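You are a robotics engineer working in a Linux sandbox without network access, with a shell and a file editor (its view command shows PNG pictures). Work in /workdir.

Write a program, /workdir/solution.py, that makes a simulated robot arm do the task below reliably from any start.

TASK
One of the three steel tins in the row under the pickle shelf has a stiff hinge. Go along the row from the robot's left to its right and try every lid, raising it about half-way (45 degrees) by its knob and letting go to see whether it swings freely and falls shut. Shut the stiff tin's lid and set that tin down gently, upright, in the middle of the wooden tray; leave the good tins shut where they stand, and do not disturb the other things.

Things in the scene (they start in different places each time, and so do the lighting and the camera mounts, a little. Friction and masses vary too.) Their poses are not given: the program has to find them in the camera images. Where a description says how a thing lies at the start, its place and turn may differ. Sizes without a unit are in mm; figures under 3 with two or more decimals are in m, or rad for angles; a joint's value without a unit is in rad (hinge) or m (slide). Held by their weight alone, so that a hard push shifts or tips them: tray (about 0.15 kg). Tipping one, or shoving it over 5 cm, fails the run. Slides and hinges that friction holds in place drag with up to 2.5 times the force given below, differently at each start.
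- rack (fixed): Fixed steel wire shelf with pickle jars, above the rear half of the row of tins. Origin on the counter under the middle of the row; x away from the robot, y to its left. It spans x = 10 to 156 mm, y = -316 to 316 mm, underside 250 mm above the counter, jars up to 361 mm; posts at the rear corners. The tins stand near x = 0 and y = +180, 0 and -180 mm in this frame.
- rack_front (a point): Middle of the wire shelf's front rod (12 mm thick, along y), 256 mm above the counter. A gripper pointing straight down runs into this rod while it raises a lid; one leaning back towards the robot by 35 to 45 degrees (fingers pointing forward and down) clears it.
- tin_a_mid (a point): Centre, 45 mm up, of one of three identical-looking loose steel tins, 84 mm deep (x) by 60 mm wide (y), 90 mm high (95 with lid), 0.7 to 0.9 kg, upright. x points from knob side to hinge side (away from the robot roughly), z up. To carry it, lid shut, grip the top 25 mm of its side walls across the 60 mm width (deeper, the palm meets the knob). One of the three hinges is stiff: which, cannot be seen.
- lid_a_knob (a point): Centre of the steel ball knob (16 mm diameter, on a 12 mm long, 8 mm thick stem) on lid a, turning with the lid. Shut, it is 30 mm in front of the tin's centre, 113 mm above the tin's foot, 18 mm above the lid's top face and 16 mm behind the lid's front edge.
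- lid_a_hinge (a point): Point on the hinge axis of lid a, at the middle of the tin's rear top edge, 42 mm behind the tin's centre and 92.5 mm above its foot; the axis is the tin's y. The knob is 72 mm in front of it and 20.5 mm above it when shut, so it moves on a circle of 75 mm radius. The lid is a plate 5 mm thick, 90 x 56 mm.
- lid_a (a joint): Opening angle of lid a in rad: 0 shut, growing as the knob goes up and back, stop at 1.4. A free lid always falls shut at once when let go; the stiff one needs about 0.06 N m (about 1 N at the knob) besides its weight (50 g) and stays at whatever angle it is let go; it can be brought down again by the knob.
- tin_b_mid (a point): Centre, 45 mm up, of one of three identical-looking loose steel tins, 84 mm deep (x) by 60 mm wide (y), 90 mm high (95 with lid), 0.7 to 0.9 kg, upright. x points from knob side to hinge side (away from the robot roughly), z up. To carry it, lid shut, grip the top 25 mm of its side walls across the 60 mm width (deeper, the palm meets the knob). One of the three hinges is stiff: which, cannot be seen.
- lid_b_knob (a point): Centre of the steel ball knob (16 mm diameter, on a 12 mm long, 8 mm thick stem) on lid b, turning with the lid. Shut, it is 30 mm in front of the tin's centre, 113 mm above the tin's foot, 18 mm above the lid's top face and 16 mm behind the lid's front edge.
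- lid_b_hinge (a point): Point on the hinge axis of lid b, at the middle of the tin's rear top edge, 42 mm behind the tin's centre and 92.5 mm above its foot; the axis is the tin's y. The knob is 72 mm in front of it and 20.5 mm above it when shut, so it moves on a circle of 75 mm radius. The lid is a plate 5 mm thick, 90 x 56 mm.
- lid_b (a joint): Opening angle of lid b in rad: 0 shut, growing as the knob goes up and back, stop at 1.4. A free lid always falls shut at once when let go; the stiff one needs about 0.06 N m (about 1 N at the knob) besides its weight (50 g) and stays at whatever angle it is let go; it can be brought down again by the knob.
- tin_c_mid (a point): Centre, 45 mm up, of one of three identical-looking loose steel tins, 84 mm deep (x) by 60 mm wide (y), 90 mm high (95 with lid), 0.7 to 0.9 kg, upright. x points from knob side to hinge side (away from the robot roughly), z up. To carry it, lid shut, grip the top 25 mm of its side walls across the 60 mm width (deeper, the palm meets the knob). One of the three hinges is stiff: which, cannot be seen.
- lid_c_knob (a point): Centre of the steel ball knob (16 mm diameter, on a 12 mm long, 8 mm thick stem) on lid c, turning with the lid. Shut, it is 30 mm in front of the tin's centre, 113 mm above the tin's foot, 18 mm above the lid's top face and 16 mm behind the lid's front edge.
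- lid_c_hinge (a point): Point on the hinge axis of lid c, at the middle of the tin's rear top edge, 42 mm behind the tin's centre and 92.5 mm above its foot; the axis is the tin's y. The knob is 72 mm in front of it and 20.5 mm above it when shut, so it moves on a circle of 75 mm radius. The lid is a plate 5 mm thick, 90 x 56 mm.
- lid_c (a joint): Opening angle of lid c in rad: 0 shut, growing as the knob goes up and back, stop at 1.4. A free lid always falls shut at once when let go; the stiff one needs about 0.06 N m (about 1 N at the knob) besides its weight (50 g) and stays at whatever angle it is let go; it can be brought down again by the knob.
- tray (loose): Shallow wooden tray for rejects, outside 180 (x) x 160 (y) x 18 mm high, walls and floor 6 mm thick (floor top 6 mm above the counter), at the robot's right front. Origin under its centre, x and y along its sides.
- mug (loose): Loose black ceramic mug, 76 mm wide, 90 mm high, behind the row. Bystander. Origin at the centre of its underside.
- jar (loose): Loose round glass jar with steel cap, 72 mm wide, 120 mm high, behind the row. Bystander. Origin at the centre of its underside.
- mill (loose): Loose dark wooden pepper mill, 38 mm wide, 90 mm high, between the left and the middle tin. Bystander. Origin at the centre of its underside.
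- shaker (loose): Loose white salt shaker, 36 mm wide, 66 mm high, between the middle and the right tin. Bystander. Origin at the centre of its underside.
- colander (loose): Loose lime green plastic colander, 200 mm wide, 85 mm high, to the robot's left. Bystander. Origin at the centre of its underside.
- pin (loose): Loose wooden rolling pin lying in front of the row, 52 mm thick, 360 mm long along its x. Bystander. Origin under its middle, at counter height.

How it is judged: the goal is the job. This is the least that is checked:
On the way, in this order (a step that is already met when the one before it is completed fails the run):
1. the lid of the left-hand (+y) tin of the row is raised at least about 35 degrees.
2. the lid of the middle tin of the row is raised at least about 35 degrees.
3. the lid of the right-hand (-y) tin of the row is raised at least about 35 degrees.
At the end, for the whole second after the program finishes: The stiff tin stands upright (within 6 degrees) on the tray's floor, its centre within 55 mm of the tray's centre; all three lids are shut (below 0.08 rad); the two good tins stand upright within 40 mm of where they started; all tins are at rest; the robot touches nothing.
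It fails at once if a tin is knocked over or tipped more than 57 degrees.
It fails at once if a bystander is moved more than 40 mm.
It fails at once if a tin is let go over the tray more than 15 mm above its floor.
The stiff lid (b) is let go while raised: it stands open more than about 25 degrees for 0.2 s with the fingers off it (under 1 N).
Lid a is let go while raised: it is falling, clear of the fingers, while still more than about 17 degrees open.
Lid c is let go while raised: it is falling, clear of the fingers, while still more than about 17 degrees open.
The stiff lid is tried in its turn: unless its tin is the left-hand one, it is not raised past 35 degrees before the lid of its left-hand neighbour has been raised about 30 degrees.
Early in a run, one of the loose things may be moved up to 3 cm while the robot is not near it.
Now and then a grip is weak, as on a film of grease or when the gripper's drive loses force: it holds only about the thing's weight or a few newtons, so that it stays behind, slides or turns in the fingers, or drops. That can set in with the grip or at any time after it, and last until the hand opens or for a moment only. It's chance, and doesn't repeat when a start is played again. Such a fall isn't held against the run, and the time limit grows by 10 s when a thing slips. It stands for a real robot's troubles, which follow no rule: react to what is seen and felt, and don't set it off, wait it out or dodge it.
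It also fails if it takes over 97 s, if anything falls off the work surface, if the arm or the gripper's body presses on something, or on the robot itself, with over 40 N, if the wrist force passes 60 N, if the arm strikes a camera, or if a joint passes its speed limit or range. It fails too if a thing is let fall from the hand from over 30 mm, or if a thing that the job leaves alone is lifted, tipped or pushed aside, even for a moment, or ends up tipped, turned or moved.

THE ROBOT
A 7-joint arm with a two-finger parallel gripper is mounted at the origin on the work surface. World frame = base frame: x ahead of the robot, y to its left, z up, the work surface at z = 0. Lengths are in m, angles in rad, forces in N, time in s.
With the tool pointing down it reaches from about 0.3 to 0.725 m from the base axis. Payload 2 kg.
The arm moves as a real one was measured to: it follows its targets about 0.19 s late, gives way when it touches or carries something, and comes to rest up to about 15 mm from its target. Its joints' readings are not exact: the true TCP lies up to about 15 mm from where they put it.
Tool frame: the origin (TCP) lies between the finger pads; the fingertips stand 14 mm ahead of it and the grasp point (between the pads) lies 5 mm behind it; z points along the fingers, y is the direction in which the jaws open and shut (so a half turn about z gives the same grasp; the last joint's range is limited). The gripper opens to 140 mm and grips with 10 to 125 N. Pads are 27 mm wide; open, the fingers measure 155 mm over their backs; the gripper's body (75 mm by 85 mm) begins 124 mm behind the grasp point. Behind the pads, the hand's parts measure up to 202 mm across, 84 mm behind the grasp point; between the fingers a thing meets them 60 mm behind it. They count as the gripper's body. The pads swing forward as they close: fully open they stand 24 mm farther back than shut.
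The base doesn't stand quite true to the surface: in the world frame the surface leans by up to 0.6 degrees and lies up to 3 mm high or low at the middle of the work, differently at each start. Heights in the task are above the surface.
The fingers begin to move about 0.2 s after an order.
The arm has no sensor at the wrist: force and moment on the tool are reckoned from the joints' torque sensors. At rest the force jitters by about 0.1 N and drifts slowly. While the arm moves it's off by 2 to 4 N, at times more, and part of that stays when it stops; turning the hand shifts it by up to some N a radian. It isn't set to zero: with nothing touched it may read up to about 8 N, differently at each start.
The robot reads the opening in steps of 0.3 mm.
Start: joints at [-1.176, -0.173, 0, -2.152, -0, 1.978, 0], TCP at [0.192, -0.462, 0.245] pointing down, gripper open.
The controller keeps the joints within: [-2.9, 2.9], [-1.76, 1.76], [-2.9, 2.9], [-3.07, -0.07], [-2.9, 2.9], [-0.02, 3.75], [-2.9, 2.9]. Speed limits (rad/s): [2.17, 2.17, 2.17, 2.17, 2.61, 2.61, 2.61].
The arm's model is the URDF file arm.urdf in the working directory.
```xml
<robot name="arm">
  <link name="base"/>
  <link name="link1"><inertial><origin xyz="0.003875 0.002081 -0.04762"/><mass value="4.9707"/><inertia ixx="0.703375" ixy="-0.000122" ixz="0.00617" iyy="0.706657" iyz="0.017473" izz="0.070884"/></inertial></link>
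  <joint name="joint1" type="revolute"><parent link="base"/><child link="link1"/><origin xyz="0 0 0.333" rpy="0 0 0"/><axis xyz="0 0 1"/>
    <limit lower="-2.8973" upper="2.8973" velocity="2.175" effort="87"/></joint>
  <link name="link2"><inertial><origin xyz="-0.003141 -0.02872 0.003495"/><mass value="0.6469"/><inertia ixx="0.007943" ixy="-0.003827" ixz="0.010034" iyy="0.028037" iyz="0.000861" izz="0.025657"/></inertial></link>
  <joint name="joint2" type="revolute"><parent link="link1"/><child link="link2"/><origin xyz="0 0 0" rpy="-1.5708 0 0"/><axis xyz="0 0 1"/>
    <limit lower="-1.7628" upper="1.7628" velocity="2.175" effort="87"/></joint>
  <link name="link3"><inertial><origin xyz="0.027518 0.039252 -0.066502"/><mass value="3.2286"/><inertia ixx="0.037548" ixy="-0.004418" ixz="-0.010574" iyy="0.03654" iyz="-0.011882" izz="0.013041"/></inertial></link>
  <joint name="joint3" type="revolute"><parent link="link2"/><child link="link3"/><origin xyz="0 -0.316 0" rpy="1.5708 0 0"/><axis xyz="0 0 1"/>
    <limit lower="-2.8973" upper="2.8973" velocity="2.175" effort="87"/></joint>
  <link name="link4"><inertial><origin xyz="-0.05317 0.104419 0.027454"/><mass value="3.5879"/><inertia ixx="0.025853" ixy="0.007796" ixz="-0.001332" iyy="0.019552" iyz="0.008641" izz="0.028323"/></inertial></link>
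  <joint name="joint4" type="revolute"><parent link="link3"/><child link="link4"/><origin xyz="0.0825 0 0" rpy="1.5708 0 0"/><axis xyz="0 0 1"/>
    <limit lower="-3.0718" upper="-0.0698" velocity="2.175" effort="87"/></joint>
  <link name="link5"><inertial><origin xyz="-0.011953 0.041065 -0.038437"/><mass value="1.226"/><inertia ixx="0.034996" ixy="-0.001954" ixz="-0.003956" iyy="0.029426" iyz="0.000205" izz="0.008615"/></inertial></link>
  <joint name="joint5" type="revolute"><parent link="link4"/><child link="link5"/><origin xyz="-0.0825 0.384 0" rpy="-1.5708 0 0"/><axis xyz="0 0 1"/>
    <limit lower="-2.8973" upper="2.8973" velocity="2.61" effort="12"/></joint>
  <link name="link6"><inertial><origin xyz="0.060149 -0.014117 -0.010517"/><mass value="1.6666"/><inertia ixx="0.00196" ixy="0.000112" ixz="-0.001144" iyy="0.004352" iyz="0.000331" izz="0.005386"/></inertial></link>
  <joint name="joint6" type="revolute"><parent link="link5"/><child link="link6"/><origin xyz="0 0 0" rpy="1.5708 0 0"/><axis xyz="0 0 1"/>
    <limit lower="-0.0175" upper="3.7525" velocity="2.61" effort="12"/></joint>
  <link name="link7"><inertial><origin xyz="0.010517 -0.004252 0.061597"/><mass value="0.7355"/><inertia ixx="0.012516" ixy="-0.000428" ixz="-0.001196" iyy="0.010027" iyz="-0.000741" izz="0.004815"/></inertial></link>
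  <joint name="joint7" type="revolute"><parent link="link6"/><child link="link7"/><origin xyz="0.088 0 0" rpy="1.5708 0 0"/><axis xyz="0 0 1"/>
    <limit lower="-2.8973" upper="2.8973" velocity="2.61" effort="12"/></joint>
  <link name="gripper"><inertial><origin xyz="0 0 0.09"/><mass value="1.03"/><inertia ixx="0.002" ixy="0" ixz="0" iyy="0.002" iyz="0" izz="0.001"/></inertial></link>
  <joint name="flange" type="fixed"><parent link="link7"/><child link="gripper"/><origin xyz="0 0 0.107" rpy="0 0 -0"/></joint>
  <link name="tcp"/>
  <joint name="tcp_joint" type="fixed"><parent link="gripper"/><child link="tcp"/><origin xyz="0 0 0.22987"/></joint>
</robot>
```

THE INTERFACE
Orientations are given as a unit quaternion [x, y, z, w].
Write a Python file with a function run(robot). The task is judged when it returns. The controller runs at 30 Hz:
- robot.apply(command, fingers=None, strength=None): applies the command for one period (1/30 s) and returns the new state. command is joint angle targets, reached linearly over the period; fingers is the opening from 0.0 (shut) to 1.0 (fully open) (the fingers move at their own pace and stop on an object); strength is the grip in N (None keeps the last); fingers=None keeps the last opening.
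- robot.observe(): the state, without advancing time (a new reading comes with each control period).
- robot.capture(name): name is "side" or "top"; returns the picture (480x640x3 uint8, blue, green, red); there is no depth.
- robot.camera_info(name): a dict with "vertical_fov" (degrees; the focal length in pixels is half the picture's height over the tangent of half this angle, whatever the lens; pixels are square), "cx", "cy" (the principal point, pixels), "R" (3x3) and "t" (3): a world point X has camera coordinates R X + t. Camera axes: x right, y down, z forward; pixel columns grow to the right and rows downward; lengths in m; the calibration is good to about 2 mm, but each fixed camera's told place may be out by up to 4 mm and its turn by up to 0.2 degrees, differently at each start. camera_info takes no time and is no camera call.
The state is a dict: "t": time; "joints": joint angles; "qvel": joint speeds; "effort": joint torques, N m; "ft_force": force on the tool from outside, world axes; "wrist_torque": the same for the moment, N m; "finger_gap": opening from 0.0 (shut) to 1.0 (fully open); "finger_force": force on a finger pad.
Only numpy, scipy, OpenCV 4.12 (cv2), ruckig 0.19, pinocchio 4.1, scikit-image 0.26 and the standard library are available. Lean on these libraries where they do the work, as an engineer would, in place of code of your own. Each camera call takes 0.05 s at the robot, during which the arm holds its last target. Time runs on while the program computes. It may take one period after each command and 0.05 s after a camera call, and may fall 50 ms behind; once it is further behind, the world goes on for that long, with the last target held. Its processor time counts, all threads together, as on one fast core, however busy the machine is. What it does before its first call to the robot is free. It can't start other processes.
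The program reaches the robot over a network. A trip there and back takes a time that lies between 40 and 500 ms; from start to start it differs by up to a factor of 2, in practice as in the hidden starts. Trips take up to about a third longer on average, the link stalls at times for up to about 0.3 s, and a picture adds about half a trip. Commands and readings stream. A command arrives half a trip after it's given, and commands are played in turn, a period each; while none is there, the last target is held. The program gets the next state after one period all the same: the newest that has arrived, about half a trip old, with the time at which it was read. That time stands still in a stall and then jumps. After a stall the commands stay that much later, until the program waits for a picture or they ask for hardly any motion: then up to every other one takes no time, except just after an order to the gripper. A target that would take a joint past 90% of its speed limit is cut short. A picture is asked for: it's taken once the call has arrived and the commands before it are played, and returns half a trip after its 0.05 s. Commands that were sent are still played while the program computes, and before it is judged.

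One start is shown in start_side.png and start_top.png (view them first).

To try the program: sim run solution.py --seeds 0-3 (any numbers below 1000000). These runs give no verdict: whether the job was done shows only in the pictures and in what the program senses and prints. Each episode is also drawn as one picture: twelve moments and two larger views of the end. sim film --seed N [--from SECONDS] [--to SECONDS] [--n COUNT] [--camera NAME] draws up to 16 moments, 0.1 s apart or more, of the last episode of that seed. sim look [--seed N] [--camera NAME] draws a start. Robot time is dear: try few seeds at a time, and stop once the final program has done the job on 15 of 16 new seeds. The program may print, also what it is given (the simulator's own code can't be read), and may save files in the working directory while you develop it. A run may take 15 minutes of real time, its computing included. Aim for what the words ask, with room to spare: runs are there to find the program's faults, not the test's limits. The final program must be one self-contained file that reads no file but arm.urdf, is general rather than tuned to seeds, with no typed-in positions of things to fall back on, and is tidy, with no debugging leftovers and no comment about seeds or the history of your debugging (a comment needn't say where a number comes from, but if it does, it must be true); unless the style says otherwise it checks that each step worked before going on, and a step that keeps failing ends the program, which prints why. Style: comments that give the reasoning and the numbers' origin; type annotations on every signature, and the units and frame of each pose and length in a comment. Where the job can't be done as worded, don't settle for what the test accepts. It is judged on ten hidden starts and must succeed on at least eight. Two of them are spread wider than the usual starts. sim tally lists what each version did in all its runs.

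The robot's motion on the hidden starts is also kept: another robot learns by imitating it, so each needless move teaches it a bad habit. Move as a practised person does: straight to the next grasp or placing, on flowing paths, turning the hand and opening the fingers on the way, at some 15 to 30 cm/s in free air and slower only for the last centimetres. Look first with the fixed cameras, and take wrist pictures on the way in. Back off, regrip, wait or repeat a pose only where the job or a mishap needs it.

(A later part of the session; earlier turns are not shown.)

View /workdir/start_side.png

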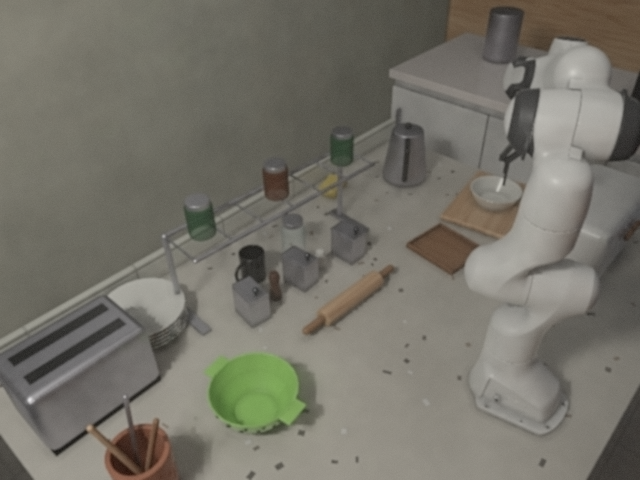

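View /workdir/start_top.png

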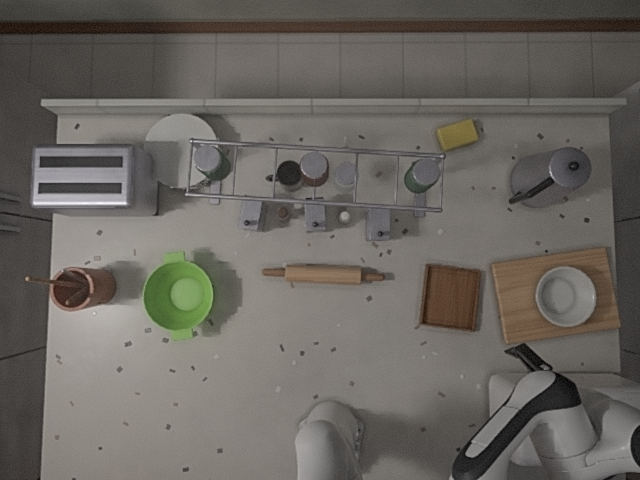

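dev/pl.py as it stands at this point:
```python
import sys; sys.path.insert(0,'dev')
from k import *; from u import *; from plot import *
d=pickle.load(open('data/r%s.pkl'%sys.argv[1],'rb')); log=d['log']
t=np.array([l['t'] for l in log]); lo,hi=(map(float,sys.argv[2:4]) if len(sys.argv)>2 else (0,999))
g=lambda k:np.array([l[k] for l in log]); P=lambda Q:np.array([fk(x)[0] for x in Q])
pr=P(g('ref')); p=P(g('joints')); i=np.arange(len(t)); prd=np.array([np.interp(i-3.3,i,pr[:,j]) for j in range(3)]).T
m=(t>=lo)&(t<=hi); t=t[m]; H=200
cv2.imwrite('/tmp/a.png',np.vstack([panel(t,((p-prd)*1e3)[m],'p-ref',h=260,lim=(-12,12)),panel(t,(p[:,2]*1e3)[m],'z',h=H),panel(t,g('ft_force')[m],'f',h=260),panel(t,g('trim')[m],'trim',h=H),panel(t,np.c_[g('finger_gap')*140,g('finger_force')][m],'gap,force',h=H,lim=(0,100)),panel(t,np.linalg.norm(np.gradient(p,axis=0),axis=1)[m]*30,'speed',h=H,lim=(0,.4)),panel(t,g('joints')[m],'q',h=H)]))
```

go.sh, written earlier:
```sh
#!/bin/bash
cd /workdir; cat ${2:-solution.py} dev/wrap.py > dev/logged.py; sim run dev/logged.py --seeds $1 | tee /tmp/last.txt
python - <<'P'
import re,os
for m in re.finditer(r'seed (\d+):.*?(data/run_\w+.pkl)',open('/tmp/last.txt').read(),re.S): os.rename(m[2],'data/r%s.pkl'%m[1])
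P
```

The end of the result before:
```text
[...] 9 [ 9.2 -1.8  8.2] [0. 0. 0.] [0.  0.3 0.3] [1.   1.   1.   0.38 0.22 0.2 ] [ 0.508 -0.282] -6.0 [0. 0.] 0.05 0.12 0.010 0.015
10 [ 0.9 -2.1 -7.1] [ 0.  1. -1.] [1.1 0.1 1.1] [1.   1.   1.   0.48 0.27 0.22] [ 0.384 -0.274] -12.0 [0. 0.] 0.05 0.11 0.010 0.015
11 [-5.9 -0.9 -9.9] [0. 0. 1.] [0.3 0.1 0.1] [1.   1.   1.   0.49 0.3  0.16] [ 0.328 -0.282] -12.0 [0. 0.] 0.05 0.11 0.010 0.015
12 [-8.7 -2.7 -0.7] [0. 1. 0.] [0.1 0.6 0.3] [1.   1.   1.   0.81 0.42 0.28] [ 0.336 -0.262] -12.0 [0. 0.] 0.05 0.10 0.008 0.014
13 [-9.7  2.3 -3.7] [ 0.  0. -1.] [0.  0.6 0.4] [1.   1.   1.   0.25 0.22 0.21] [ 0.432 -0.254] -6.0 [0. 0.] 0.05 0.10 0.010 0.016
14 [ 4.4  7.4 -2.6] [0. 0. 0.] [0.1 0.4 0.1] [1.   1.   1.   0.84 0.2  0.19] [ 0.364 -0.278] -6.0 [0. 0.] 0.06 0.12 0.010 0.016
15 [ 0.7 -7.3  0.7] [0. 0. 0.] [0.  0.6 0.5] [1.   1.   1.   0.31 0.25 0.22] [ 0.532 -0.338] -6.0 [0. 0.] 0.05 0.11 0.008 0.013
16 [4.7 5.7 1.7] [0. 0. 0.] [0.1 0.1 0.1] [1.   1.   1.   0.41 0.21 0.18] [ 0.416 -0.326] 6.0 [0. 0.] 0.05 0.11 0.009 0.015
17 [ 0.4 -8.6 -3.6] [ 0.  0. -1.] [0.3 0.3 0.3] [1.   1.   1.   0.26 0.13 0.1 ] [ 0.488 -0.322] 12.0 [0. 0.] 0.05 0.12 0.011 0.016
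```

```bash
cd /workdir; dev/go.sh 1-3; python dev/pl.py 3
```

View /tmp/a.png

```text
seed 1: ran (30.07 s, 0.12 s of it while the program computed)
  peaks (forces smoothed over 0.04 s; joint_speed as a share of its limit): {'wrist_N': 10.03, 'joint_speed': 0.49}
  printed:
      0.2 row [[561.0, 291.0, 4], [580.0, 108.0, 5], [593.0, -62.0, 6]] tray [ 504. -218.] 6
      3.9 tin (array([-0.1, -0.4]), 0.0)
      3.9 hand [-12.5   1.8]
      5.3 touch True [-12.2   2.5  -3.7] [ 0.2 -0.2  0. ]
      5.8 pinch True [-3.8  1.3  0. ] 14.2 11.8
      7.1 raise True 46.2
      7.8 fallen 0.90  ab 0.885 bc 0.826 ac 0.089
      9.4 tin (array([0., 0.]), 0.0)
      9.4 hand [0.6 2.5]
     10.7 touch True [-11.7   5.   -3.4] [-0.1  0.2  0. ]
     11.1 pinch True [-3.9  0.7  1. ] 14.2 11.9
     12.5 raise True 46.1
     13.2 fallen 0.91  ab 0.771 bc 0.729 ac 0.072
     15.2 tin (array([0.3, 0. ]), 0.0)
     15.2 hand [-0.9  9. ]
     16.4 touch True [-12.6  13.9  -4.1] [-0.1  0.1  0. ]
     16.9 pinch True [-4.6 -1.9  0.2] 14.2 11.9
     18.4 raise True 46.1
     19.1 fallen 0.06  ab 0.513 bc 0.034 ac 0.520
     21.1 shut 1.0
     23.1 grasp True 57.8 76.1
     25.5 tin (array([10.7,  6. ]), 2.0)
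     27.4 carry True [ 2.4 -0.7  0. ] [-1.9 20.  -4.1]
     28.7 tin (array([2.7, 0.1]), np.float64(2.0))
    The stiff tin is shut and stands in the tray.
    data/run_424d36.pkl
seed 2: ran (31.34 s, 0.14 s of it while the program computed)
  peaks (forces smoothed over 0.04 s; joint_speed as a share of its limit): {'wrist_N': 9.21, 'joint_speed': 0.47}
  printed:
      0.3 row [[587.0, 237.0, -4], [568.0, 57.0, -11], [555.0, -123.0, -10]] tray [ 372. -338.] -6
      3.9 tin (array([0. , 0.4]), 1.0)
      3.9 hand [-3.8 -2.1]
      5.2 touch True [-3.4 -1.3 -5. ] [ 0.  -0.1  0. ]
      5.7 pinch True [-3.8  1.4 -0.1] 14.2 12.0
      7.0 raise True 45.8
      7.8 fallen 0.87  ab 0.630 bc 0.606 ac 0.088
      9.4 tin (array([-0.5, -0.1]), 0.0)
      9.4 hand [1.  0.8]
     10.7 touch True [-2.5 -0.6 -3.1] [-0.1  0.1  0. ]
     11.2 pinch True [-4.   1.3  0.5] 14.2 11.9
     12.5 raise True 46.0
     13.4 fallen 0.85  ab 0.420 bc 0.396 ac 0.070
     14.9 tin (array([0.1, 0.4]), 1.0)
     14.9 hand [2.2 2.4]
     16.2 touch True [-0.4  2.  -1.6] [-0.   0.3  0. ]
     16.7 pinch True [-3.4  0.6  1.1] 14.2 12.1
     18.3 raise True 46.3
     19.2 fallen 0.10  ab 0.316 bc 0.035 ac 0.308
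     21.2 shut 0.9
     23.2 grasp True 58.4 73.5
     26.5 tin (array([4. , 7.5]), -4.0)
     28.5 carry True [ 2.9 -3.   0. ] [ 3.6  9.6 -1.6]
     30.0 tin (array([12.9,  3.5]), np.float64(-2.0))
    The stiff tin is shut and stands in the tray.
    data/run_e51fba.pkl
seed 3: ran (32.87 s, 0.12 s of it while the program computed)
  peaks (forces smoothed over 0.04 s; joint_speed as a share of its limit): {'wrist_N': 10.24, 'joint_speed': 0.52}
  printed:
      0.2 row [[461.0, 273.0, 8], [474.0, 90.0, 2], [472.0, -84.0, -4]] tray [ 444. -334.] -12
      3.7 tin (array([-0.1,  0.8]), 1.0)
      3.7 hand [-7.9 -7.8]
      5.2 touch True [-7.9 -7.5 -1.6] [ 0.4 -0.2  0. ]
      5.6 pinch True [-4.4  1.1 -0.3] 14.2 11.8
      7.0 raise True 46.3
      7.8 fallen 0.83  ab 0.549 bc 0.478 ac 0.098
      9.4 tin (array([ 0. , -0.2]), -1.0)
      9.4 hand [-0.8  3.6]
     10.6 touch True [-8.7 -3.9 -1.4] [ 0.1 -0.   0. ]
     11.1 pinch True [-5.2  1.  -0.2] 14.2 11.8
     12.7 raise True 45.7
     13.4 fallen 0.08  ab 0.474 bc 0.041 ac 0.470
     15.4 shut 1.3
     17.5 tin (array([ 0.4, -1. ]), -1.0)
     17.5 hand [0.5 6.5]
     18.7 touch True [-8.2  2.6 -1.3] [-0.2  0.4  0. ]
     19.2 pinch True [-4.5 -0.3  0.7] 14.2 12.0
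     20.5 raise True 46.1
     21.2 fallen 0.88  ab 0.401 bc 0.365 ac 0.052
     22.8 tin (array([9.1, 0.4]), -3.0)
     22.8 hand [0.7 0.4]
     24.6 grasp True 57.8 75.4
     28.4 tin (array([ 7.3, 21.5]), -2.0)
     30.2 carry True [ 2.2 -1.   0. ] [-0.7 18.  -1.4]
     31.6 tin (array([ 0.8, -7.6]), np.float64(0.0))
    The stiff tin is shut and stands in the tray.
    data/run_d0d1c1.pkl
seed 1 drawn, picture: /workdir/pics/film_23_1.png
seed 2 drawn, picture: /workdir/pics/film_23_2.png
seed 3 drawn, picture: /workdir/pics/film_23_3.png
3 run
```

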